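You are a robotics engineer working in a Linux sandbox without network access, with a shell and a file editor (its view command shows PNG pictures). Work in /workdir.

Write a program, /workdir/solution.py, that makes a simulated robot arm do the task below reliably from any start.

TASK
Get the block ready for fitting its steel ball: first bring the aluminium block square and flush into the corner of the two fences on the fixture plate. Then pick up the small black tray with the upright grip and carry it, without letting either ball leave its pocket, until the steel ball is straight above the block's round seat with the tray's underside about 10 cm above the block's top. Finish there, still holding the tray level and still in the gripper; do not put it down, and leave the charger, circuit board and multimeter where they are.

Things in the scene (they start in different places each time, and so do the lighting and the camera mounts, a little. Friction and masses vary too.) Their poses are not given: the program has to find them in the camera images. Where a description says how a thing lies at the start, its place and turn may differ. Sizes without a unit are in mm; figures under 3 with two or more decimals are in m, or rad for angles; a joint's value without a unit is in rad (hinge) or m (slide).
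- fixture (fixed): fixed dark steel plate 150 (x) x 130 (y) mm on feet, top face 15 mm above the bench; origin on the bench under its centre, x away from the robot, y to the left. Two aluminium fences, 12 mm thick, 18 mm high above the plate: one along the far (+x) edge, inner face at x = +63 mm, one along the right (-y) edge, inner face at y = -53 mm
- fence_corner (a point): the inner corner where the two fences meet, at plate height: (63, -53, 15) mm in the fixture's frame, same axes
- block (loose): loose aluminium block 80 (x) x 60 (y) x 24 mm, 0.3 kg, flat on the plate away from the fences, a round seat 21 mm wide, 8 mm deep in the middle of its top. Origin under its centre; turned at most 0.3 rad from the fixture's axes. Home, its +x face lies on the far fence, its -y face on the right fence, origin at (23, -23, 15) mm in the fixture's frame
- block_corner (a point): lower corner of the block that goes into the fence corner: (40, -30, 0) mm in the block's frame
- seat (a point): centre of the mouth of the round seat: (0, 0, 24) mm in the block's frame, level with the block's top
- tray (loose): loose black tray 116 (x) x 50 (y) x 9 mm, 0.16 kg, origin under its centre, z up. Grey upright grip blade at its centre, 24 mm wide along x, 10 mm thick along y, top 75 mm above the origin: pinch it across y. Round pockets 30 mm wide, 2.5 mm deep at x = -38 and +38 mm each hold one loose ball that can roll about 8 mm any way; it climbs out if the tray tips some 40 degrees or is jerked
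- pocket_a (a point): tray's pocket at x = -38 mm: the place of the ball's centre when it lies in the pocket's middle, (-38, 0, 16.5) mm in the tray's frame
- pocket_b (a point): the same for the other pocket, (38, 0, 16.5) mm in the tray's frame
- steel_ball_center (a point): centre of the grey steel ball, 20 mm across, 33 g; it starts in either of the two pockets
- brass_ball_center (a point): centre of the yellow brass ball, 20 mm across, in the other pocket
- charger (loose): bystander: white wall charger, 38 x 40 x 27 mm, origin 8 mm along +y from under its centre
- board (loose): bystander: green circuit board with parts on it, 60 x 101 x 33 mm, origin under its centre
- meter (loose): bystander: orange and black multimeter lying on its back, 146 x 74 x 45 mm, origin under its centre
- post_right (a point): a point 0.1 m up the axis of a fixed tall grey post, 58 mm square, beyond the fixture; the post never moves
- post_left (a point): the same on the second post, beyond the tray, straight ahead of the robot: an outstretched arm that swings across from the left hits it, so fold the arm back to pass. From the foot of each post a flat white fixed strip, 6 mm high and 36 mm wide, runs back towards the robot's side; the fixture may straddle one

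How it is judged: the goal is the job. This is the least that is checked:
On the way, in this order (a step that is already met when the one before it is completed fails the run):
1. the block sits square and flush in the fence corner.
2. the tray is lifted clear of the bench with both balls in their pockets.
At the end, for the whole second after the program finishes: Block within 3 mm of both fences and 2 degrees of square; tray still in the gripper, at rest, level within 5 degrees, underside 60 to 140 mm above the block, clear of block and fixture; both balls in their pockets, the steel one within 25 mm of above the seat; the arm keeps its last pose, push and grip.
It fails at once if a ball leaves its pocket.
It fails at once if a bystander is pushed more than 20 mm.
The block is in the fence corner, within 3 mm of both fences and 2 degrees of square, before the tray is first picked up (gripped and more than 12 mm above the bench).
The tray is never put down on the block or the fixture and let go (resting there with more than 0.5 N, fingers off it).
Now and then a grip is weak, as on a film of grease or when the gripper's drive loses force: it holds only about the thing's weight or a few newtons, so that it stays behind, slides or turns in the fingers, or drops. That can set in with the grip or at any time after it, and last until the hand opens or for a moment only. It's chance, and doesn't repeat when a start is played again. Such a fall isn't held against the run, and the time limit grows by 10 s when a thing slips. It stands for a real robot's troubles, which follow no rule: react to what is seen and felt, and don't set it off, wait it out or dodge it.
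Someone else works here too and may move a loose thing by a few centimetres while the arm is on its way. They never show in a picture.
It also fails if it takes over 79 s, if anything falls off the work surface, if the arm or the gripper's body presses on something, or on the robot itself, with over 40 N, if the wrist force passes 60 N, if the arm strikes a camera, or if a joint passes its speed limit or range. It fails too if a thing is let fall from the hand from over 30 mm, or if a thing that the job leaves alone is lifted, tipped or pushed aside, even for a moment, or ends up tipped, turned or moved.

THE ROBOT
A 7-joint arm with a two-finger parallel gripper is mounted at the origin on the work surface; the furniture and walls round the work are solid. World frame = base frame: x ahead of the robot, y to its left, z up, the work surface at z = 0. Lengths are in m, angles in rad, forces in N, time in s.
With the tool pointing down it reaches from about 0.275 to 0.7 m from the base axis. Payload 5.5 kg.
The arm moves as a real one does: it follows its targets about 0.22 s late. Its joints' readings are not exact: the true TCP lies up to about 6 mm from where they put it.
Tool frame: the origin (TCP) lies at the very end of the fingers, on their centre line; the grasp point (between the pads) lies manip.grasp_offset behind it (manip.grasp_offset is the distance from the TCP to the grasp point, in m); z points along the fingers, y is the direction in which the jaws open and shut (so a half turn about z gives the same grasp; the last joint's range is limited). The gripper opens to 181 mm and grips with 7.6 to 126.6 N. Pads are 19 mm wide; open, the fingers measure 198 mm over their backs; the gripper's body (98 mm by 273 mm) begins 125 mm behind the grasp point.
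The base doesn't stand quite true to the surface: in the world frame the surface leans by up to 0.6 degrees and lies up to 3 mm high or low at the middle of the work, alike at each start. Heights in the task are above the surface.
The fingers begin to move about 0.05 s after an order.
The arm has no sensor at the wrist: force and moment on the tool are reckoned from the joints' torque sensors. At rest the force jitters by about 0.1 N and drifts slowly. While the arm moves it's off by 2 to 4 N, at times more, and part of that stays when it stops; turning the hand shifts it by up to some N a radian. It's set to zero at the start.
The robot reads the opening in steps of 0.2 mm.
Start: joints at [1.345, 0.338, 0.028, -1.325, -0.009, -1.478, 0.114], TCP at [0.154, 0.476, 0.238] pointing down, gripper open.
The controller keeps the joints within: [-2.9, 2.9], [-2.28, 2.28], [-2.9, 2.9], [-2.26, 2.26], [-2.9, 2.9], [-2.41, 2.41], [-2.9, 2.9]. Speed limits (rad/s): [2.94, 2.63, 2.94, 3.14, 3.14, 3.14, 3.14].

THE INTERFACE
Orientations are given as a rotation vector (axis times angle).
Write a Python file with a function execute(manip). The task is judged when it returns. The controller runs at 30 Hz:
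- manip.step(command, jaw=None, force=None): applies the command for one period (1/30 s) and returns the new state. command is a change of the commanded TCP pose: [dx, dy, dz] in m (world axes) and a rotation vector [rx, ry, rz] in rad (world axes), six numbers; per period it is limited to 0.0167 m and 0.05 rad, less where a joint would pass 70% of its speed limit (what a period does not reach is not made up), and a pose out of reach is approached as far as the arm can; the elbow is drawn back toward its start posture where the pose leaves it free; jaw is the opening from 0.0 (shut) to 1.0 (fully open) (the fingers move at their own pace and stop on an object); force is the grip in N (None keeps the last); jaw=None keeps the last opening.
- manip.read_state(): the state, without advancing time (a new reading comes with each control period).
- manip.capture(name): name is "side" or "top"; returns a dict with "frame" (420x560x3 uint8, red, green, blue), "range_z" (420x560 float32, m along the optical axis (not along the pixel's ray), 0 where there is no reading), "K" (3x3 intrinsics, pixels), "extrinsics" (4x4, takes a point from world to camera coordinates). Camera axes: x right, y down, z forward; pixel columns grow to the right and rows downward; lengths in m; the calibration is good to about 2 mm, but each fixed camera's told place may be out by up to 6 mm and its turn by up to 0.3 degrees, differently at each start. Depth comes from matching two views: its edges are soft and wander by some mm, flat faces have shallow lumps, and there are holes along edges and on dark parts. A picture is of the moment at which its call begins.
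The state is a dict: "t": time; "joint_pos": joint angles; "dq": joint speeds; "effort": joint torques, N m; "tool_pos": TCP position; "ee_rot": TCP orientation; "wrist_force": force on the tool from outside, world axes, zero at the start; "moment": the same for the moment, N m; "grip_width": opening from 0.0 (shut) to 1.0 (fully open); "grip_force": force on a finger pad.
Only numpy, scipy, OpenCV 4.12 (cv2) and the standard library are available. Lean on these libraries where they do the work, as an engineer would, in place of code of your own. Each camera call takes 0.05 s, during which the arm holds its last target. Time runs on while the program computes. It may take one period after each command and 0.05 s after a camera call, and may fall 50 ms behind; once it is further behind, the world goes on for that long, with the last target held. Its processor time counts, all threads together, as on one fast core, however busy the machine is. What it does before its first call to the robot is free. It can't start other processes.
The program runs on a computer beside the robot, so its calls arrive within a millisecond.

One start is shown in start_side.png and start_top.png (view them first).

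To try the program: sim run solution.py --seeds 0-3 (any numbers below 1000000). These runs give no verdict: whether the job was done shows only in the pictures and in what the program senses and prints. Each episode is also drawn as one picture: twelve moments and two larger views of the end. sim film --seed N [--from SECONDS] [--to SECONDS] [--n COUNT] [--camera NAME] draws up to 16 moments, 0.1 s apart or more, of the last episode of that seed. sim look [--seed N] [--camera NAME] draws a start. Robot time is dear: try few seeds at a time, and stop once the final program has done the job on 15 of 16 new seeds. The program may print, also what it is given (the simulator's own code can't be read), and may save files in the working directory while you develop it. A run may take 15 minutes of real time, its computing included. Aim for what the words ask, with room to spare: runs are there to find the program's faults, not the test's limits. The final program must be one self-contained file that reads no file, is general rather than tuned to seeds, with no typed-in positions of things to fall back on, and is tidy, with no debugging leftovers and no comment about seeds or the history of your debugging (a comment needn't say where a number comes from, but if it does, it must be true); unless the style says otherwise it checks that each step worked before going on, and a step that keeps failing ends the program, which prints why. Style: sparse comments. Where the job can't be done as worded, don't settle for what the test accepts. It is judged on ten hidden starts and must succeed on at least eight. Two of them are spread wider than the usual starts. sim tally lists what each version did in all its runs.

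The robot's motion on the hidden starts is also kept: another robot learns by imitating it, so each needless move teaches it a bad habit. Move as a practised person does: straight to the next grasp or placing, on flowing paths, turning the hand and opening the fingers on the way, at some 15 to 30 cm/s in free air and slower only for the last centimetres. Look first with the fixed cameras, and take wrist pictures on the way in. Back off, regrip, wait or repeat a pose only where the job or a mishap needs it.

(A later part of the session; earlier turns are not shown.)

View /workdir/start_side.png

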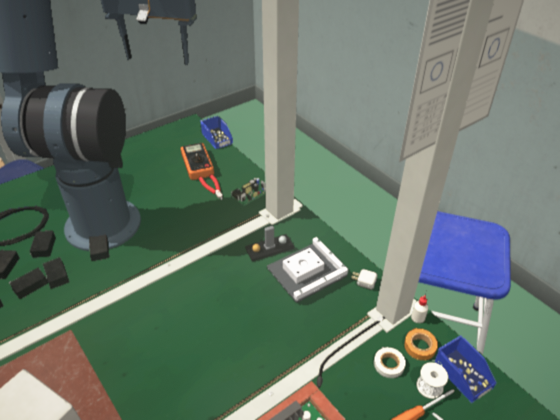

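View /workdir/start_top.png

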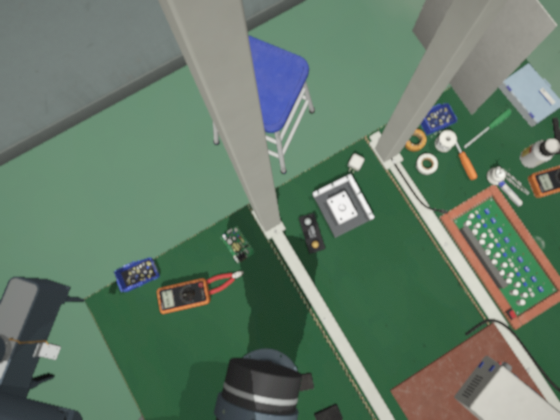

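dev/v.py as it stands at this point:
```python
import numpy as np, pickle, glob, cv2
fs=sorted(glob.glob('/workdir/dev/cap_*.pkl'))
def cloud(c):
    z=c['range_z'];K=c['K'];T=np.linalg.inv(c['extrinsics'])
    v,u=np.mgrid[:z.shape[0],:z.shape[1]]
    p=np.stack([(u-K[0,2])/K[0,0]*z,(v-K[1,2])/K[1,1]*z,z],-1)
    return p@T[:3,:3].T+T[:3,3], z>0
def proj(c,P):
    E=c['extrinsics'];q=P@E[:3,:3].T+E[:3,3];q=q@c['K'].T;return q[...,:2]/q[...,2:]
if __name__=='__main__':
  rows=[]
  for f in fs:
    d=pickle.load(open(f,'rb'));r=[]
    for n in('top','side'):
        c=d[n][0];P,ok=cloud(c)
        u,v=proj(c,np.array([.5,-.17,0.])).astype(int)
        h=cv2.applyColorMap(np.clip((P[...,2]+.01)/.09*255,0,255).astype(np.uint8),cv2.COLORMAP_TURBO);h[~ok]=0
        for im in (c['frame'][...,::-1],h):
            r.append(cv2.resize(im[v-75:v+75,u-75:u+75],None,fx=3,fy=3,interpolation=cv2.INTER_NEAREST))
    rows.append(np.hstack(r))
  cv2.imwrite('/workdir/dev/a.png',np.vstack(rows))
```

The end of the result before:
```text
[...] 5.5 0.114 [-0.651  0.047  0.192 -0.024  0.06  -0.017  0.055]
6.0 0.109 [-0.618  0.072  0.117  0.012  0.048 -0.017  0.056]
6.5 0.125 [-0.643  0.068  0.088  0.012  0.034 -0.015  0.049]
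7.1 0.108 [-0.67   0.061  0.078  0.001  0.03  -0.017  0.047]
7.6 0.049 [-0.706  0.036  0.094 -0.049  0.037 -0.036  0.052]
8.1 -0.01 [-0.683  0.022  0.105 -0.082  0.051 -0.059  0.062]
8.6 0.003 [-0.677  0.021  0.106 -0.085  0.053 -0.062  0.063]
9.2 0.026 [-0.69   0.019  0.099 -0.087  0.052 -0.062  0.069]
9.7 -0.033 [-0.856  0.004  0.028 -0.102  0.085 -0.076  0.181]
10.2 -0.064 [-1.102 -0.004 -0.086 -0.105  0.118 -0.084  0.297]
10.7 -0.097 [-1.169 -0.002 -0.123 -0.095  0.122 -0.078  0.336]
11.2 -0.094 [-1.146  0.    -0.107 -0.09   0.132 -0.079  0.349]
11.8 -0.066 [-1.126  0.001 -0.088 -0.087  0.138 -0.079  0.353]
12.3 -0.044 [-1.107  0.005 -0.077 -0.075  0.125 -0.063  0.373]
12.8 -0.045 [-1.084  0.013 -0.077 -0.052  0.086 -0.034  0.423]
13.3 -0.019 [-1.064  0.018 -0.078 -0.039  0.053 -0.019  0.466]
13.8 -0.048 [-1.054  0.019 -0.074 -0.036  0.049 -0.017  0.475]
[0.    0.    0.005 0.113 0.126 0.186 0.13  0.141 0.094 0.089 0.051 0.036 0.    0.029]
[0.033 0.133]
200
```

```bash
cd /workdir/dev; cat > cal.py <<'E'
from v import *
ref=[pickle.load(open(f,'rb')) for f in fs]
sift=cv2.SIFT_create(contrastThreshold=.015);out={}
def feats(im):
    k,d=sift.detectAndCompute(cv2.cvtColor(im,cv2.COLOR_RGB2GRAY),None);return np.float32([p.pt for p in k]),d
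for n in('top','side'):
    X=[];D=[]
    for r in ref:
        c=r[n][0];P,ok=cloud(c);uv,d=feats(c['frame']);i=uv.round().astype(int);z=c['range_z']
        ok&=(cv2.dilate(cv2.medianBlur(z,3),np.ones((5,5)))-cv2.erode(cv2.medianBlur(z,3),np.ones((5,5))))<.06
        bias=np.median(P[ok&(abs(P[...,2])<.02)&(c['frame'][...,1]>1.4*c['frame'][...,0])][:,2])
        cam=np.linalg.inv(c['extrinsics'])[:3,3];p=P[i[:,1],i[:,0]];p=cam+(p-cam)*cam[2]/(cam[2]-bias)
        m=ok[i[:,1],i[:,0]]&~((p[:,0]>.2)&(p[:,1]>-.4)&(p[:,1]<.4)&(p[:,0]<.7)&(p[:,2]>-.1));X.append(p[m]);D.append(d[m])
    K=c['K']
    for s in range(10,110):
        im=cv2.imread('looks/%s_%d.png'%(n,s))[...,::-1].copy();uv,d=feats(im);A=[];B=[]
        for x,dd in zip(X,D):
            for a,b in cv2.BFMatcher().knnMatch(dd,d,k=2):
                if a.distance<.75*b.distance:A.append(x[a.queryIdx]);B.append(uv[a.trainIdx])
        ok,rv,tv,inl=cv2.solvePnPRansac(np.float64(A),np.float64(B),K,None,reprojectionError=3,iterationsCount=500)
        E=np.eye(4);E[:3,:3]=cv2.Rodrigues(rv)[0];E[:3,3]=tv[:,0]
        out.setdefault(s,{})[n]=dict(frame=im,K=K,extrinsics=E,range_z=np.zeros((420,560),np.float32))
        if s%20==0:print(n,len(inl),np.linalg.inv(E)[:3,3].round(3))
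for i,r in enumerate(ref): out[i]={n:r[n][0] for n in('top','side')}
pickle.dump(out,open('set.pkl','wb'))
im=[]
for s in (0,2,20,41):
  for n in ('top','side'):
    c=out[s][n];u,v=proj(c,np.array([.5,-.25,0.])).astype(int);im.append(cv2.resize(c['frame'][v-60:v+60,u-60:u+60,::-1],None,fx=4,fy=4,interpolation=cv2.INTER_CUBIC))
cv2.imwrite('a.png',np.vstack([np.hstack(im[:4]),np.hstack(im[4:])]))
E
python3 cal.py
cat > v4.py <<'E'
from v import *
d=pickle.load(open(fs[2],'rb'))
def ortho(c,z,cx,cy,res=.0004,h=.1):
    X,Y=np.meshgrid(cx-np.arange(-h,h,res),cy-np.arange(-h,h,res),indexing='ij')
    uv=proj(c,np.stack([X,Y,0*X+z],-1)).astype(np.float32)
    return cv2.remap(c['frame'][...,::-1].copy(),uv[...,0],uv[...,1],cv2.INTER_CUBIC)
cv2.imwrite('b.png',np.hstack([ortho(d[n][0],.039,.5,-.29) for n in('top','side')]+[ortho(d[n][0],.01,.47,-.19) for n in('top','side')]))
E
python3 v4.py
```

View /workdir/dev/b.png

```text
top 421 [ 0.26  -0.006  1.38 ]
top 401 [ 0.254 -0.182  1.413]
top 488 [ 0.262 -0.096  1.387]
top 493 [ 0.24  -0.088  1.384]
top 411 [ 0.18  -0.047  1.375]
side 403 [ 0.368 -1.079  1.001]
side 689 [ 0.345 -1.083  0.987]
side 569 [ 0.379 -1.079  0.988]
side 557 [ 0.376 -1.06   0.985]
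side 484 [ 0.351 -1.073  0.965]
```

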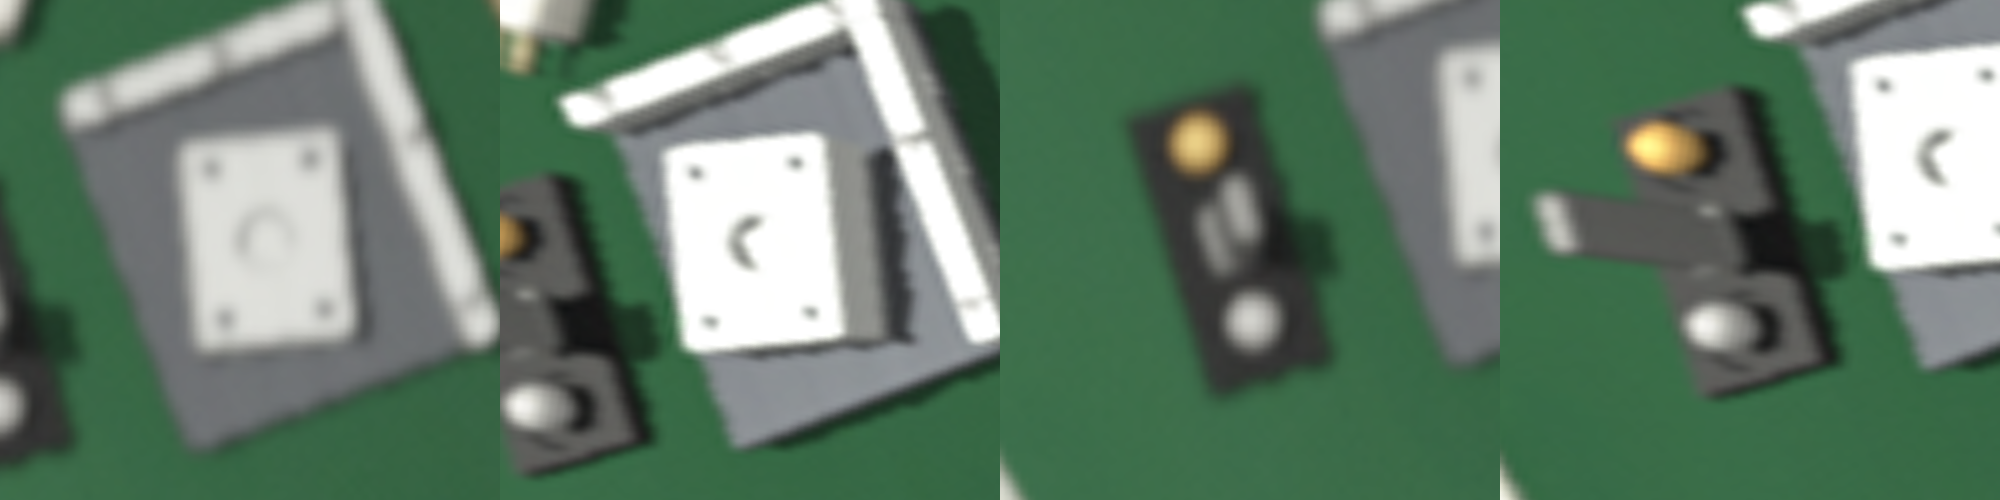

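```bash
cd /workdir/dev; cat > p1.py <<'E'
"""Push the block into the fence corner, then hold the tray with its steel ball above the seat."""
import itertools

import cv2
import numpy as np
from scipy.ndimage import maximum_filter
from scipy.spatial import cKDTree
from scipy.spatial.transform import Rotation

cv2.setNumThreads(1)

PLATE_Z = 0.015
BLOCK_H = 0.024
BLOCK_HOME = np.array([0.023, -0.023, PLATE_Z])
POCKET = np.array([0.038, 0.0, 0.0165])
UP = np.array([0.0, 0.0, 1.0])


class Failure(Exception):
    pass


def pose(xyz=(0, 0, 0), yaw=0.0, pitch=0.0):
    c, s, cp, sp = np.cos(yaw), np.sin(yaw), np.cos(pitch), np.sin(pitch)
    return np.array([[c * cp, -s, c * sp, xyz[0]], [s * cp, c, s * sp, xyz[1]],
                     [-sp, 0, cp, xyz[2]], [0, 0, 0, 1.0]])


def yaw_of(T):
    return np.arctan2(-T[0, 1], T[1, 1])


def wrap(angle):
    return (angle + np.pi) % (2 * np.pi) - np.pi


def apply(T, points):
    return np.asarray(points) @ T[:3, :3].T + T[:3, 3]


# ---------------------------------------------------------------- vision
# A thing's model is a list of point pairs astride its edges, each with the colour contrast
# expected between them. Depth is too rough for poses: it marks obstacles and hidden points.

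# weights on (log brightness, greenness, yellowness)
BRIGHTER = np.array([1.5, 0.0, 0.0])
HOLE = np.array([4.0, 0.0, 0.0])
NOT_MAT = np.array([0.0, -2.0, 0.0])
BLACK = np.array([-1.0, -1.2, 0.0])
BRASS = np.array([0.5, 0.0, 2.0])
STEEL = np.array([1.0, 0.0, -1.0])


def outline(lo, hi, eye, contrast, sides="xXyY", pitch=0.018):
    """Pairs astride the silhouette of a box; the side facing -x is "x", that facing +x is "X"."""
    pairs = []
    for side in sides:
        axis, sign = "xy".index(side.lower()), 1 if side.isupper() else -1
        p, out = np.zeros(3), sign * 0.003 * np.eye(3)[axis]
        p[axis] = hi[axis] if sign > 0 else lo[axis]
        p[2] = lo[2] if (eye - p) @ out > 0 else hi[2]
        count = max(1, round((hi[1 - axis] - lo[1 - axis]) / pitch))
        for p[1 - axis] in np.linspace(lo[1 - axis], hi[1 - axis], 2 * count + 1)[1::2]:
            pairs.append((p - out, p + out, contrast))
    return pairs


def ring(radius, count):
    a = np.arange(count) * 2 * np.pi / count
    return radius * np.column_stack([np.cos(a), np.sin(a), 0 * a])


def fixture_model(eye):
    return (outline((0.063, -0.053, 0.015), (0.075, 0.065, 0.033), eye, BRIGHTER, "xXY")
            + outline((-0.075, -0.065, 0.015), (0.063, -0.053, 0.033), eye, BRIGHTER, "xyY")
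            + outline((-0.075, -0.053, 0.012), (0.063, 0.065, 0.015), eye, NOT_MAT, "xY"))


def block_model(eye):
    holes = [np.array([x, y, BLOCK_H]) for x in (-0.03, 0.03) for y in (-0.02, 0.02)]
    return (outline((-0.04, -0.03, 0), (0.04, 0.03, BLOCK_H), eye, BRIGHTER, pitch=0.014)
            + [(hole + d, hole, HOLE) for hole in holes for d in ring(0.006, 6)])


def tray_model(eye):
    """The tray's +x end is taken to be the one with the steel ball."""
    pairs = outline((-0.058, -0.025, 0), (0.058, 0.025, 0.009), eye, BLACK, pitch=0.012)
    for centre, contrast in ((POCKET, STEEL), (POCKET * (-1, 1, 1), BRASS)):
        pairs += [(centre + 0.3 * d, centre + d - 0.0075 * UP, contrast) for d in ring(0.018, 6)]
    return pairs


class View:
    def __init__(self, shot, shift=(0, 0, 0)):
        self.shot = shot
        self.shift(shift)
        r, g, b = cv2.split(shot["frame"].astype(np.float32) + 10)
        grey = (r + g + b) / 3
        depth = np.where(shot["range_z"] > 0, shot["range_z"], np.float32(9))
        self.maps = cv2.merge([np.log(grey), np.maximum(g - np.maximum(r, b), 0) * 1.3 / grey,
                               np.maximum(r - b, 0) / grey, cv2.erode(depth, np.ones((5, 5)))])

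    def shift(self, offset):
        self.to_world = pose(offset) @ np.linalg.inv(self.shot["extrinsics"])
        self.eye = self.to_world[:3, 3]
        self.projection = self.shot["K"] @ np.linalg.inv(self.to_world)[:3]

    def sample(self, poses, points):
        """Colour features of the points under each pose, and whether nothing hides them."""
        points = np.column_stack([points, np.ones(len(points))]).astype(np.float32)
        u, v, z = (self.projection @ poses).astype(np.float32).transpose(1, 0, 2) @ points.T
        values = cv2.remap(self.maps, u / z, v / z, cv2.INTER_LINEAR)
        return values[..., :3], values[..., 3] > z - 0.08

    def rater(self, model, guess):
        pairs = np.array(model(apply(np.linalg.inv(guess), self.eye)), np.float32)
        n, points = len(pairs), np.vstack([pairs[:, 0], pairs[:, 1]])

        def rate(poses):
            colour, clear = self.sample(poses, points)
            clear = clear[:, :n] & clear[:, n:]
            contrast = np.einsum("pnc,nc->pn", colour[:, :n] - colour[:, n:], pairs[:, 2])
            return np.array([(np.tanh(contrast) * clear).mean(1), clear.mean(1)])
        return rate

    def cloud(self):
        z = self.shot["range_z"]
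        smooth = cv2.morphologyEx(cv2.medianBlur(z, 3), cv2.MORPH_GRADIENT, np.ones((3, 3))) < 0.03
        v, u = np.nonzero(smooth & (z > 0))
        rays = np.column_stack([u, v, np.ones(len(u))]) @ np.linalg.inv(self.shot["K"]).T
        return apply(self.to_world, rays * z[v, u, None])


def offsets(steps, counts):
    """Poses on a grid over x, y, z, yaw and pitch, with counts steps to each side."""
    axes = [np.arange(-n, n + 1) * step for step, n in zip(steps, counts)]
    grid = np.stack(np.meshgrid(*axes, indexing="ij"), -1).reshape(-1, 5)
    T = np.tile(np.eye(4), (len(grid), 1, 1))
    T[:, :3, :3] = Rotation.from_euler("ZY", grid[:, 3:]).as_matrix()
    T[:, :3, 3] = grid[:, :3]
    return T


FINE = [offsets(np.array([1, 1, 0, 20, 0]) * s, (2, 2, 0, 2, 0)) for s in (0.002, 0.0008, 0.0003)]
NEAR = [offsets((0.005, 0.005, 0, 0.15, 0), (12, 12, 0, 4, 0))] + FINE
ANY_TURN = [offsets((0.008, 0.008, 0, 0.08, 0), (4, 4, 0, 14, 0))] + FINE


class Match:
    """The best pose of a model near a guess, how well it fits and how much of it was in view."""

    def __init__(self, views, model, guess, grids):
        raters = [view.rater(model, guess) for view in views]
        self.pose = guess
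        for grid in grids:
            poses = self.pose @ grid
            score, seen = sum(rate(poses) for rate in raters)
            best = np.argmax(score / np.sqrt(seen + 0.2))
            self.pose, self.seen = poses[best], seen[best]
            self.quality = score[best] / max(self.seen, 0.1)


def search_bench(view):
    """Find the fixture and the tray anywhere within reach."""
    cell = 0.004
    x, y = np.mgrid[0.1:0.85:cell, -0.75:0.75:cell]
    rows = np.array([pose((a, 0, 0.02)) for a in x[:, 0]])
    colour, clear = view.sample(rows, np.column_stack([0 * y[0], y[0], 0 * y[0]]))
    bright, green, yellow = colour.transpose(2, 0, 1)

    def peaks(image, spacing, count):
        top = (image == maximum_filter(image, spacing)) & clear & (np.hypot(x, y) < 0.82)
        order = np.argsort(-image[top])[:count]
        return np.column_stack([x[top], y[top], 0 * x[top]])[order]

    def blur(image, sigma):
        return cv2.GaussianBlur(image.astype(np.float32), (0, 0), sigma / cell)

    metal = np.clip(bright - 4.0, 0, None) * (green < 0.15) * (yellow < 0.25) * clear
    fixtures = [Match([view], fixture_model, pose(p, np.arctan2(p[1], p[0]) / -2), ANY_TURN)
                for p in peaks(blur(metal, 0.035) - blur(metal, 0.08), 11, 6)]
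    turns = np.array([pose(yaw=a) @ pose(POCKET * (1, 0, 0)) for a in np.arange(0, 2 * np.pi, 0.08)])
    trays = [Match([view], tray_model, pose(p), [turns] + FINE[:1])
             for p in peaks(blur(yellow, 0.005) - 2 * blur(yellow, 0.016), 7, 12)]
    return [max(found, key=lambda m: m.quality * min(m.seen, 0.7)).pose for found in (fixtures, trays)]
E
cat > t1.py <<'E'
from p1 import *
import pickle,time
S=pickle.load(open('set.pkl','rb'));res={};ims=[]
for s in sorted(S):
    t=time.time();V=[View(S[s][n]) for n in('top','side')]
    f,tr=search_bench(V[0]);t1=time.time()-t
    F=[Match([V[0]],fixture_model,f,FINE)];F.append(Match([V[1]],fixture_model,f,[offsets((.004,.004,0,.03,0),(8,8,0,1,0))]+FINE))
    V[1].shift(F[0].pose[:3,3]-F[1].pose[:3,3])
    b=Match(V,block_model,F[0].pose@pose((-.01,.01,.015)),NEAR);B=[Match([v],block_model,b.pose,FINE) for v in V]
    T=[Match([v],tray_model,tr,FINE) for v in V]
    def df(M):
        D=np.linalg.inv(M[0].pose)@M[1].pose;return '%5.1f %5.1f %5.1f q %.2f %.2f'%(*D[:2,3]*1e3,np.degrees(yaw_of(D)),M[0].quality,M[1].quality)
    rel=np.linalg.inv(F[0].pose)@b.pose
    print(s,'%.2f %.2f'%(t1,time.time()-t),'F',df(F),'B',df(B),'T',df(T),(rel[:2,3]*1e3).round())
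    res[s]=(F[0].pose,b.pose,T[0].pose)
    im=S[s]['top']['frame'][...,::-1].copy();im=cv2.resize(im,None,fx=1,fy=1)
    for M,mod,c in((F[0],fixture_model,(0,0,255)),(b,block_model,(255,0,0)),(T[0],tray_model,(0,255,255))):
        p=apply(M.pose,np.array(mod(np.array([0,0,1.])))[:,0]);uv=np.c_[p,np.ones(len(p))]@V[0].projection.T
        for u in (uv[:,:2]/uv[:,2:]).round().astype(int): im[u[1],u[0]]=c
    ims.append(im[135:285,255:415])
pickle.dump(res,open('res.pkl','wb'))
cv2.imwrite('a.png',np.vstack([np.hstack(ims[k:k+13]) for k in range(0,104,13)]))
E
OMP_NUM_THREADS=1 python3 t1.py
```

View /workdir/dev/a.png

```text
0 0.21 0.32 F   1.2   1.7  -0.3 q 0.55 0.66 B   1.9   0.6  -0.9 q 0.53 0.74 T   1.4  -2.8  -0.3 q 0.41 0.65 [-22.   6.]
1 0.09 0.14 F   2.0 -12.3  -0.0 q 0.57 0.65 B   0.8  -0.0  -0.0 q 0.54 0.79 T   0.3  -2.0   0.3 q 0.61 0.65 [-7. 12.]
2 0.09 0.14 F   1.7   7.2   0.0 q 0.59 0.63 B  -0.6  -1.6   0.3 q 0.55 0.75 T   1.7   0.1  -0.0 q 0.61 0.50 [-8. 10.]
3 0.08 0.12 F  -3.7   5.5   0.3 q 0.57 0.69 B  -0.3   0.3   0.3 q 0.52 0.81 T  -0.8  -0.0   0.2 q 0.57 0.65 [-12.   9.]
10 0.08 0.12 F  -2.0  -3.2   0.0 q 0.43 0.58 B  -0.0  -0.6  -0.7 q 0.47 0.78 T   0.5  -2.0  -0.7 q 0.50 0.52 [-10.  -1.]
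11 0.08 0.12 F  -1.7  -1.2   0.0 q 0.60 0.63 B   0.6  -0.6  -0.7 q 0.57 0.85 T  -2.2  -2.5   0.3 q 0.65 0.49 [-20.  14.]
12 0.08 0.12 F   1.1  -1.2  -0.6 q 0.54 0.69 B  -0.0   0.0  -0.3 q 0.50 0.76 T  -0.8   2.2   0.1 q 0.46 0.69 [-5. 11.]
13 0.08 0.13 F  -3.5  -0.9  -0.3 q 0.52 0.67 B   1.3  -0.3  -1.8 q 0.53 0.78 T  -0.8   2.8  -1.6 q 0.41 0.67 [-23.  15.]
14 0.08 0.12 F  -2.8  -0.5  -0.0 q 0.45 0.62 B   0.2  -1.6  -0.0 q 0.48 0.80 T  -2.2   2.0  -1.1 q 0.53 0.70 [-5.  6.]
15 0.08 0.12 F  -0.8  -0.8  -0.6 q 0.49 0.68 B  -0.3  -0.0   0.3 q 0.42 0.79 T   0.5  -0.2  -0.3 q 0.37 0.68 [-9.  0.]
16 0.08 0.12 F   2.5   0.8  -0.3 q 0.58 0.70 B   0.3   1.1  -0.3 q 0.53 0.74 T   1.5   0.8   0.3 q 0.54 0.68 [-8. -2.]
17 0.08 0.12 F   0.8  -1.7   0.7 q 0.48 0.68 B   1.0  -2.3   0.0 q 0.53 0.84 T   1.0  -4.0  -0.3 q 0.49 0.66 [-19.   4.]
18 0.08 0.12 F  -1.2  -1.5  -0.3 q 0.56 0.68 B  -0.3   0.8   0.2 q 0.52 0.77 T  -1.9  -1.5   0.2 q 0.57 0.63 [2. 8.]
19 0.08 0.13 F   0.9   1.2  -0.0 q 0.57 0.72 B   0.0   0.3  -0.9 q 0.56 0.81 T  -0.9  -0.8   0.0 q 0.55 0.70 [-20.  14.]
20 0.08 0.12 F  -3.5  -7.1  -0.3 q 0.51 0.72 B  -0.3  -0.8  -0.3 q 0.53 0.82 T  -0.7   2.5  -0.7 q 0.56 0.64 [-12.  -0.]
21 0.08 0.12 F  -3.2  -2.3   0.3 q 0.53 0.63 B   0.8   0.3  -0.7 q 0.49 0.71 T  -2.0  -1.7   0.9 q 0.46 0.66 [-25.   0.]
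22 0.08 0.13 F  -4.8   2.0  -0.0 q 0.54 0.54 B   0.5   0.6   0.2 q 0.47 0.69 T  -2.0   1.5  -0.3 q 0.53 0.58 [-3. 13.]
23 0.09 0.15 F  -1.7   2.5   0.7 q 0.62 0.74 B  -0.3   0.3   0.7 q 0.54 0.80 T   0.5   0.5   0.6 q 0.61 0.62 [-5. -1.]
24 0.09 0.14 F   0.0  -3.2   0.0 q 0.53 0.75 B  -0.1  -0.8   0.9 q 0.47 0.80 T   1.2   1.7  -0.1 q 0.47 0.69 [-19.   6.]
25 0.09 0.14 F  -1.7   2.8  -0.0 q 0.53 0.69 B   0.9   0.0   0.3 q 0.54 0.84 T  -1.0   0.0  -1.4 q 0.46 0.53 [-25.   1.]
26 0.09 0.15 F  -3.2  -3.5   0.3 q 0.51 0.69 B   0.5   0.0  -0.3 q 0.46 0.78 T  -1.1  -2.0   0.6 q 0.46 0.63 [-2.  8.]
27 0.10 0.15 F  -5.1  -2.8   0.3 q 0.59 0.67 B   2.0   0.3   0.9 q 0.51 0.76 T   0.8  -0.7   0.9 q 0.58 0.65 [-25.  15.]
28 0.09 0.14 F  -0.8  -3.5  -0.3 q 0.61 0.72 B   0.3   0.0  -0.0 q 0.54 0.84 T   2.0  -1.8  -0.3 q 0.48 0.67 [-15.   6.]
29 0.09 0.15 F  -0.9   0.5  -0.3 q 0.53 0.65 B   0.8   0.3  -1.3 q 0.52 0.77 T  -2.4  -2.7  -0.2 q 0.57 0.56 [-21.  -2.]
30 0.09 0.14 F  -1.5  -4.5  -0.6 q 0.59 0.69 B   0.5  -0.3  -0.2 q 0.56 0.83 T  -0.8   1.1  -0.1 q 0.53 0.62 [-2. 13.]
31 0.09 0.14 F  -3.1  -2.9   0.0 q 0.55 0.66 B   1.9  -0.0  -0.2 q 0.45 0.74 T  -1.4  -3.5  -0.1 q 0.36 0.67 [-20.  11.]
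32 0.09 0.14 F  -2.9  -2.2  -0.3 q 0.51 0.61 B   1.4  -0.6  -1.3 q 0.50 0.70 T   2.0  -1.8  -0.7 q 0.58 0.62 [-5. 15.]
33 0.09 0.14 F  -0.5  -6.8   0.3 q 0.46 0.61 B   0.3   0.3  -0.2 q 0.50 0.80 T   0.2  -0.6  -0.2 q 0.63 0.55 [-6. -1.]
34 0.09 0.15 F  -1.2   0.5  -0.3 q 0.49 0.62 B   2.0  -0.3  -0.3 q 0.49 0.76 T   0.9  -1.7   0.2 q 0.45 0.54 [-25.   9.]
35 0.09 0.14 F  -3.0   3.0  -1.9 q 0.40 0.61 B   1.3  -2.3  -0.9 q 0.49 0.81 T  -3.1   2.3   0.5 q 0.51 0.69 [-11.  -2.]
36 0.09 0.14 F  -4.5  -2.3   0.0 q 0.52 0.61 B   0.3   0.0  -0.0 q 0.46 0.72 T  -1.5   0.3  -1.4 q 0.53 0.63 [-5.  7.]
37 0.09 0.14 F  -0.2   1.5  -0.0 q 0.58 0.61 B   1.3   0.5  -1.6 q 0.51 0.75 T  -0.1   2.0  -1.4 q 0.57 0.57 [-16.   5.]
38 0.09 0.14 F  -2.9   2.0  -0.3 q 0.52 0.63 B   0.5   0.6  -0.3 q 0.50 0.71 T  -0.9   0.3  -0.5 q 0.54 0.71 [-16.   5.]
39 0.09 0.14 F  -1.5   0.0   0.0 q 0.54 0.59 B   1.1  -0.0   0.2 q 0.50 0.78 T  -0.5   1.6  -1.0 q 0.55 0.56 [-12.  14.]
40 0.09 0.14 F  -3.7   5.1  -0.3 q 0.51 0.69 B   1.6   0.5   0.3 q 0.53 0.79 T   1.0   4.0  -1.4 q 0.45 0.66 [-6. 13.]
41 0.09 0.14 F  -0.9   2.5  -0.0 q 0.50 0.55 B   0.8   0.3  -0.6 q 0.51 0.77 T  -0.8  -0.8   0.3 q 0.41 0.57 [-15.   1.]
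42 0.09 0.14 F  -3.2   4.8  -0.0 q 0.47 0.72 B   1.3  -0.0  -0.3 q 0.47 0.79 T  -3.2  -2.6   1.1 q 0.40 0.68 [-16.   7.]
43 0.09 0.15 F  -3.5  -0.9  -1.0 q 0.43 0.66 B   2.0  -2.1   0.2 q 0.48 0.79 T   2.3  -4.5   0.3 q 0.49 0.70 [-8.  1.]
44 0.09 0.15 F   1.4  -4.3  -0.3 q 0.63 0.66 B   0.3   0.0   0.3 q 0.58 0.83 T  -2.2   3.4  -1.0 q 0.58 0.51 [-20.  13.]
45 0.09 0.15 F  -1.2   1.5   0.0 q 0.56 0.78 B  -0.0   0.3   0.3 q 0.53 0.87 T  -1.1  -0.8   0.9 q 0.65 0.64 [-21.  15.]
46 0.09 0.14 F  -3.2   0.3  -0.6 q 0.54 0.62 B   1.3  -0.6  -0.6 q 0.47 0.71 T   1.5  -1.3   0.7 q 0.52 0.56 [-12.   1.]
47 0.09 0.14 F  -0.3   2.5  -0.0 q 0.59 0.66 B   1.1   0.6   0.7 q 0.57 0.75 T   1.4  -0.8  -0.2 q 0.57 0.67 [-17.  -2.]
48 0.08 0.12 F  -1.7  -2.3  -0.0 q 0.55 0.69 B   0.0  -0.3  -0.7 q 0.47 0.74 T   0.6  -1.8   0.9 q 0.55 0.71 [-8.  3.]
49 0.08 0.13 F  -0.8  -0.6  -0.3 q 0.53 0.59 B   0.3  -0.0  -0.3 q 0.53 0.75 T   0.2   3.7  -1.1 q 0.51 0.56 [-6. -2.]
50 0.10 0.15 F  -0.3   3.2  -0.0 q 0.57 0.65 B   0.6  -0.0  -0.7 q 0.52 0.79 T   1.4  -1.0   0.2 q 0.65 0.64 [ 0. 13.]
51 0.09 0.14 F  -1.5   0.0  -0.6 q 0.55 0.65 B   0.3   0.3  -0.9 q 0.48 0.73 T   0.7  -1.6   0.3 q 0.55 0.69 [-22.   2.]
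52 0.09 0.13 F  -0.5  -2.8  -0.3 q 0.63 0.75 B  -0.6  -0.6  -1.0 q 0.55 0.85 T  -2.2  -1.3  -0.7 q 0.58 0.58 [-3.  0.]
53 0.09 0.13 F  -1.2   0.3  -0.3 q 0.57 0.71 B   1.4  -0.3   0.1 q 0.54 0.81 T  -0.8   1.9  -0.8 q 0.58 0.65 [-21.   9.]
54 0.09 0.13 F  -4.0  -0.5  -0.3 q 0.44 0.66 B   3.0  -1.1  -0.6 q 0.42 0.76 T   1.4  -3.8   0.1 q 0.37 0.68 [-22.   6.]
55 0.09 0.13 F  -4.8   0.8   0.0 q 0.52 0.60 B   2.3   0.5   0.3 q 0.47 0.72 T  -3.2   2.3  -0.6 q 0.53 0.63 [-11.  11.]
56 0.09 0.13 F  -2.8   0.5   0.9 q 0.58 0.74 B   1.1  -0.6   0.9 q 0.51 0.85 T  -0.0  -1.2  -0.3 q 0.58 0.64 [-20.   7.]
57 0.08 0.13 F   0.5   2.5  -0.2 q 0.58 0.69 B   0.3   0.3  -0.3 q 0.51 0.78 T  -3.1   0.2  -0.7 q 0.57 0.65 [-14.   0.]
58 0.09 0.14 F  -0.5   2.3   0.6 q 0.53 0.71 B   2.0   0.3  -0.3 q 0.53 0.82 T  -0.3  -0.1   0.8 q 0.48 0.60 [-1. -0.]
59 0.09 0.14 F  -3.7  -4.5   0.0 q 0.57 0.67 B   1.6  -0.9  -0.7 q 0.50 0.77 T   0.3   1.1   0.3 q 0.52 0.68 [-19.   3.]
60 0.09 0.15 F   2.0   3.5   0.0 q 0.46 0.71 B  -0.3  -0.0   0.3 q 0.52 0.86 T   0.6   0.3  -0.1 q 0.60 0.66 [-1.  7.]
61 0.09 0.14 F  -2.8  -1.8  -0.3 q 0.50 0.66 B  -0.0   0.6   0.3 q 0.48 0.71 T   4.2   2.0   0.2 q 0.52 0.68 [-12.   9.]
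62 0.09 0.14 F  -4.5   0.3   0.3 q 0.56 0.72 B   0.0  -0.6   1.3 q 0.49 0.82 T   0.7  -1.2  -0.3 q 0.63 0.70 [-3.  6.]
63 0.09 0.14 F  -4.0   0.3  -0.0 q 0.51 0.68 B   2.0  -1.0  -0.6 q 0.48 0.80 T  -3.4   2.4  -1.6 q 0.46 0.67 [-19.   1.]
64 0.08 0.13 F  -0.3   0.8  -0.3 q 0.49 0.62 B   0.8  -1.3  -1.1 q 0.42 0.70 T   0.4   4.0  -0.6 q 0.41 0.68 [-13.  15.]
65 0.08 0.13 F   1.2  -1.1  -0.3 q 0.57 0.75 B   0.5   1.4  -1.3 q 0.53 0.88 T   0.4  -2.5  -0.7 q 0.58 0.64 [1. 7.]
66 0.07 0.11 F  -3.8   4.3   0.3 q 0.48 0.66 B   2.1  -0.3  -0.7 q 0.47 0.70 T  -0.5  -0.4   0.9 q 0.51 0.67 [-20.  -2.]
67 0.08 0.14 F   0.3  -3.1  -0.2 q 0.61 0.74 B  -0.8  -0.8  -0.5 q 0.52 0.81 T   2.2   1.5  -0.6 q 0.62 0.64 [-7.  5.]
68 0.08 0.13 F  -2.3  -0.5  -0.3 q 0.54 0.78 B   1.1  -0.8  -0.3 q 0.53 0.87 T  -0.2  -3.3  -0.3 q 0.50 0.63 [-2. 12.]
69 0.08 0.13 F  -0.8  -3.2   0.0 q 0.53 0.64 B   1.3  -0.8  -0.0 q 0.49 0.73 T  -3.6  -4.0   0.9 q 0.45 0.57 [-15.   7.]
70 0.08 0.12 F  -4.5   0.8   0.3 q 0.52 0.65 B   0.8  -0.8  -0.3 q 0.52 0.83 T   0.0  -0.7  -0.0 q 0.46 0.48 [-3.  6.]
71 0.08 0.13 F  -2.0  -3.1   0.0 q 0.43 0.63 B   2.3  -0.3   0.6 q 0.49 0.78 T  -0.0   1.5   0.7 q 0.38 0.55 [-19.  -1.]
72 0.08 0.13 F  -2.8  -3.7  -0.3 q 0.38 0.63 B   1.6  -1.2  -0.6 q 0.51 0.81 T   0.5   2.0   0.3 q 0.52 0.68 [-4.  3.]
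73 0.08 0.13 F   1.2  -1.5  -0.3 q 0.44 0.61 B   1.1   0.3   0.6 q 0.43 0.76 T   2.6   0.4  -0.8 q 0.57 0.70 [-19.  -2.]
74 0.08 0.12 F  -5.1   1.5   0.6 q 0.56 0.66 B   1.6  -0.5  -0.2 q 0.53 0.80 T   0.8  -1.0   0.7 q 0.63 0.53 [-8.  6.]
75 0.08 0.12 F  -1.9   1.7   0.2 q 0.55 0.68 B   0.9   0.5  -0.7 q 0.52 0.81 T  -2.9  -2.5   0.6 q 0.44 0.61 [-9. 10.]
76 0.08 0.12 F  -2.5  -4.0   0.3 q 0.59 0.76 B   0.5  -0.3  -0.3 q 0.59 0.89 T  -2.6   0.7   0.3 q 0.61 0.63 [-22.   3.]
77 0.08 0.13 F  -1.2  -3.7   0.3 q 0.59 0.76 B   1.6  -0.0  -0.7 q 0.55 0.88 T   1.8   1.5   0.2 q 0.62 0.71 [-16.   4.]
78 0.09 0.13 F  -0.8  -3.7  -0.0 q 0.51 0.58 B   1.4   0.5  -0.6 q 0.46 0.64 T   0.8  -0.5  -0.3 q 0.51 0.66 [-7. -0.]
79 0.08 0.12 F  -0.8   0.6  -0.3 q 0.54 0.74 B   0.5  -0.5  -0.9 q 0.55 0.85 T   0.8  -1.6   0.7 q 0.39 0.68 [-1.  8.]
80 0.08 0.12 F  -2.0   5.8  -1.3 q 0.45 0.56 B   0.3  -2.4   0.2 q 0.50 0.80 T  -1.7   4.9   0.6 q 0.63 0.69 [-17.   3.]
81 0.08 0.12 F  -2.8   3.2   0.3 q 0.44 0.61 B   1.6  -2.3  -0.2 q 0.48 0.82 T   0.6   2.3   1.1 q 0.50 0.69 [-21.  10.]
82 0.08 0.12 F  -3.5  -3.8  -0.3 q 0.55 0.63 B   1.1  -0.3   0.7 q 0.48 0.74 T  -0.9  -1.5   0.2 q 0.55 0.61 [-13.  14.]
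83 0.08 0.12 F  -0.5   2.6   0.3 q 0.49 0.68 B  -0.3   0.0   0.3 q 0.46 0.75 T   1.4   1.3   0.5 q 0.48 0.69 [-2. 14.]
84 0.08 0.12 F  -4.5  -6.0  -0.3 q 0.59 0.73 B   0.3   0.3  -0.6 q 0.55 0.82 T   1.2  -1.4  -0.9 q 0.59 0.69 [-5. 14.]
85 0.08 0.13 F  -2.5   0.0   0.0 q 0.52 0.64 B   1.1  -0.6  -0.9 q 0.50 0.73 T  -1.2   1.9  -0.1 q 0.46 0.59 [-12.  -1.]
86 0.08 0.12 F  -2.5  -1.4   0.0 q 0.52 0.70 B   1.8  -0.3   0.3 q 0.53 0.86 T  -0.7  -1.2   0.3 q 0.46 0.63 [-15.  11.]
87 0.08 0.12 F  -2.0   2.0  -0.0 q 0.60 0.77 B   0.5   1.4  -1.3 q 0.58 0.87 T  -0.1   2.3  -2.1 q 0.59 0.66 [-21.  -0.]
88 0.08 0.12 F  -1.5  -3.2   0.0 q 0.56 0.59 B   1.1   1.3   0.2 q 0.53 0.73 T  -0.5   1.6  -0.3 q 0.47 0.53 [-6. -1.]
89 0.08 0.12 F  -3.2  -2.9  -0.3 q 0.58 0.62 B   1.3  -0.0  -1.6 q 0.50 0.75 T  -1.5  -0.3  -0.5 q 0.57 0.64 [-9. 13.]
90 0.08 0.12 F  -0.3  -0.5  -0.3 q 0.51 0.75 B   0.8  -0.3  -0.9 q 0.53 0.84 T   1.1  -2.0  -1.0 q 0.47 0.62 [-20.  -0.]
91 0.08 0.12 F  -0.8  -3.7  -0.3 q 0.59 0.70 B   0.0  -0.6   0.0 q 0.53 0.79 T  -2.5   1.3  -0.6 q 0.56 0.70 [-1. 14.]
92 0.08 0.12 F  -0.8   2.9  -0.3 q 0.52 0.69 B  -0.6   0.6  -1.0 q 0.50 0.79 T   1.2   2.0  -0.3 q 0.51 0.67 [-3.  8.]
93 0.08 0.12 F  -2.3   6.3   0.0 q 0.48 0.62 B   1.0   0.8  -1.0 q 0.45 0.75 T  -0.6  -1.6   0.9 q 0.50 0.62 [-3. -3.]
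94 0.08 0.12 F  -2.0   0.0  -0.0 q 0.54 0.75 B   0.7  -0.6  -0.0 q 0.53 0.84 T  -0.8  -3.1   0.6 q 0.63 0.63 [-13.  -2.]
95 0.08 0.12 F   2.8  -1.2   0.0 q 0.52 0.71 B  -0.3   0.0  -0.0 q 0.48 0.76 T   5.1   1.6  -0.1 q 0.42 0.68 [-14.   6.]
96 0.08 0.12 F  -0.6   0.5   0.0 q 0.53 0.73 B   1.1  -0.6  -0.3 q 0.49 0.80 T   1.2  -3.1  -0.2 q 0.49 0.65 [-10.   9.]
97 0.08 0.13 F   0.0  -0.8  -0.3 q 0.57 0.70 B   0.3  -0.0   0.7 q 0.54 0.78 T  -2.5   0.8  -0.7 q 0.47 0.63 [-2.  6.]
98 0.08 0.13 F  -2.5   0.3   0.3 q 0.48 0.61 B   2.4   0.6  -1.8 q 0.43 0.73 T   1.9  -0.3   0.0 q 0.43 0.66 [-22.   4.]
99 0.08 0.13 F  -0.9   0.3   0.0 q 0.55 0.67 B   0.8  -0.3   1.3 q 0.52 0.72 T  -1.3   0.6  -0.9 q 0.57 0.69 [-7.  8.]
100 0.08 0.12 F   2.3  -4.0  -0.3 q 0.53 0.67 B   0.6  -0.3   0.7 q 0.45 0.71 T  -3.4   2.4  -1.5 q 0.39 0.68 [2. 4.]
101 0.08 0.12 F  -5.8  -1.1   0.7 q 0.45 0.67 B   0.8   0.6  -0.0 q 0.48 0.76 T  -2.3  -0.9   0.8 q 0.54 0.68 [-16.  13.]
102 0.08 0.12 F  -0.8  -1.5   0.0 q 0.56 0.59 B   0.3   0.0  -0.3 q 0.53 0.78 T  -0.8  -0.2   0.9 q 0.44 0.51 [-5.  1.]
103 0.08 0.12 F  -4.0  -3.7  -0.0 q 0.56 0.66 B   1.6  -0.0  -0.2 q 0.47 0.76 T   0.8  -2.0   0.8 q 0.53 0.61 [-10.  15.]
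104 0.08 0.12 F  -0.5   0.5  -0.6 q 0.53 0.70 B  -0.0   0.0   0.9 q 0.55 0.78 T  -0.4  -2.7   0.0 q 0.49 0.68 [-18.   5.]
105 0.08 0.12 F  -0.5   0.3  -0.3 q 0.51 0.63 B  -0.8   1.1  -0.3 q 0.45 0.67 T   2.0   1.8   0.2 q 0.50 0.70 [-13.   1.]
106 0.08 0.13 F  -2.5   4.5   0.0 q 0.47 0.66 B   0.6  -1.1   0.0 q 0.51 0.87 T   0.8   1.1  -0.7 q 0.63 0.54 [ 2. -2.]
107 0.10 0.15 F  -2.6  -3.5  -0.0 q 0.58 0.72 B   0.3  -0.6  -0.7 q 0.50 0.78 T   1.2  -1.7  -0.0 q 0.57 0.68 [-11.  -1.]
108 0.09 0.14 F  -4.0  -2.0   0.0 q 0.59 0.65 B   1.4   0.3  -0.0 q 0.51 0.78 T  -0.8   0.0  -0.3 q 0.58 0.65 [-18.   8.]
109 0.09 0.14 F  -1.2  -2.0  -0.0 q 0.59 0.72 B   1.6   0.6  -0.3 q 0.52 0.80 T   1.6   1.2   1.3 q 0.46 0.69 [-9.  2.]
```

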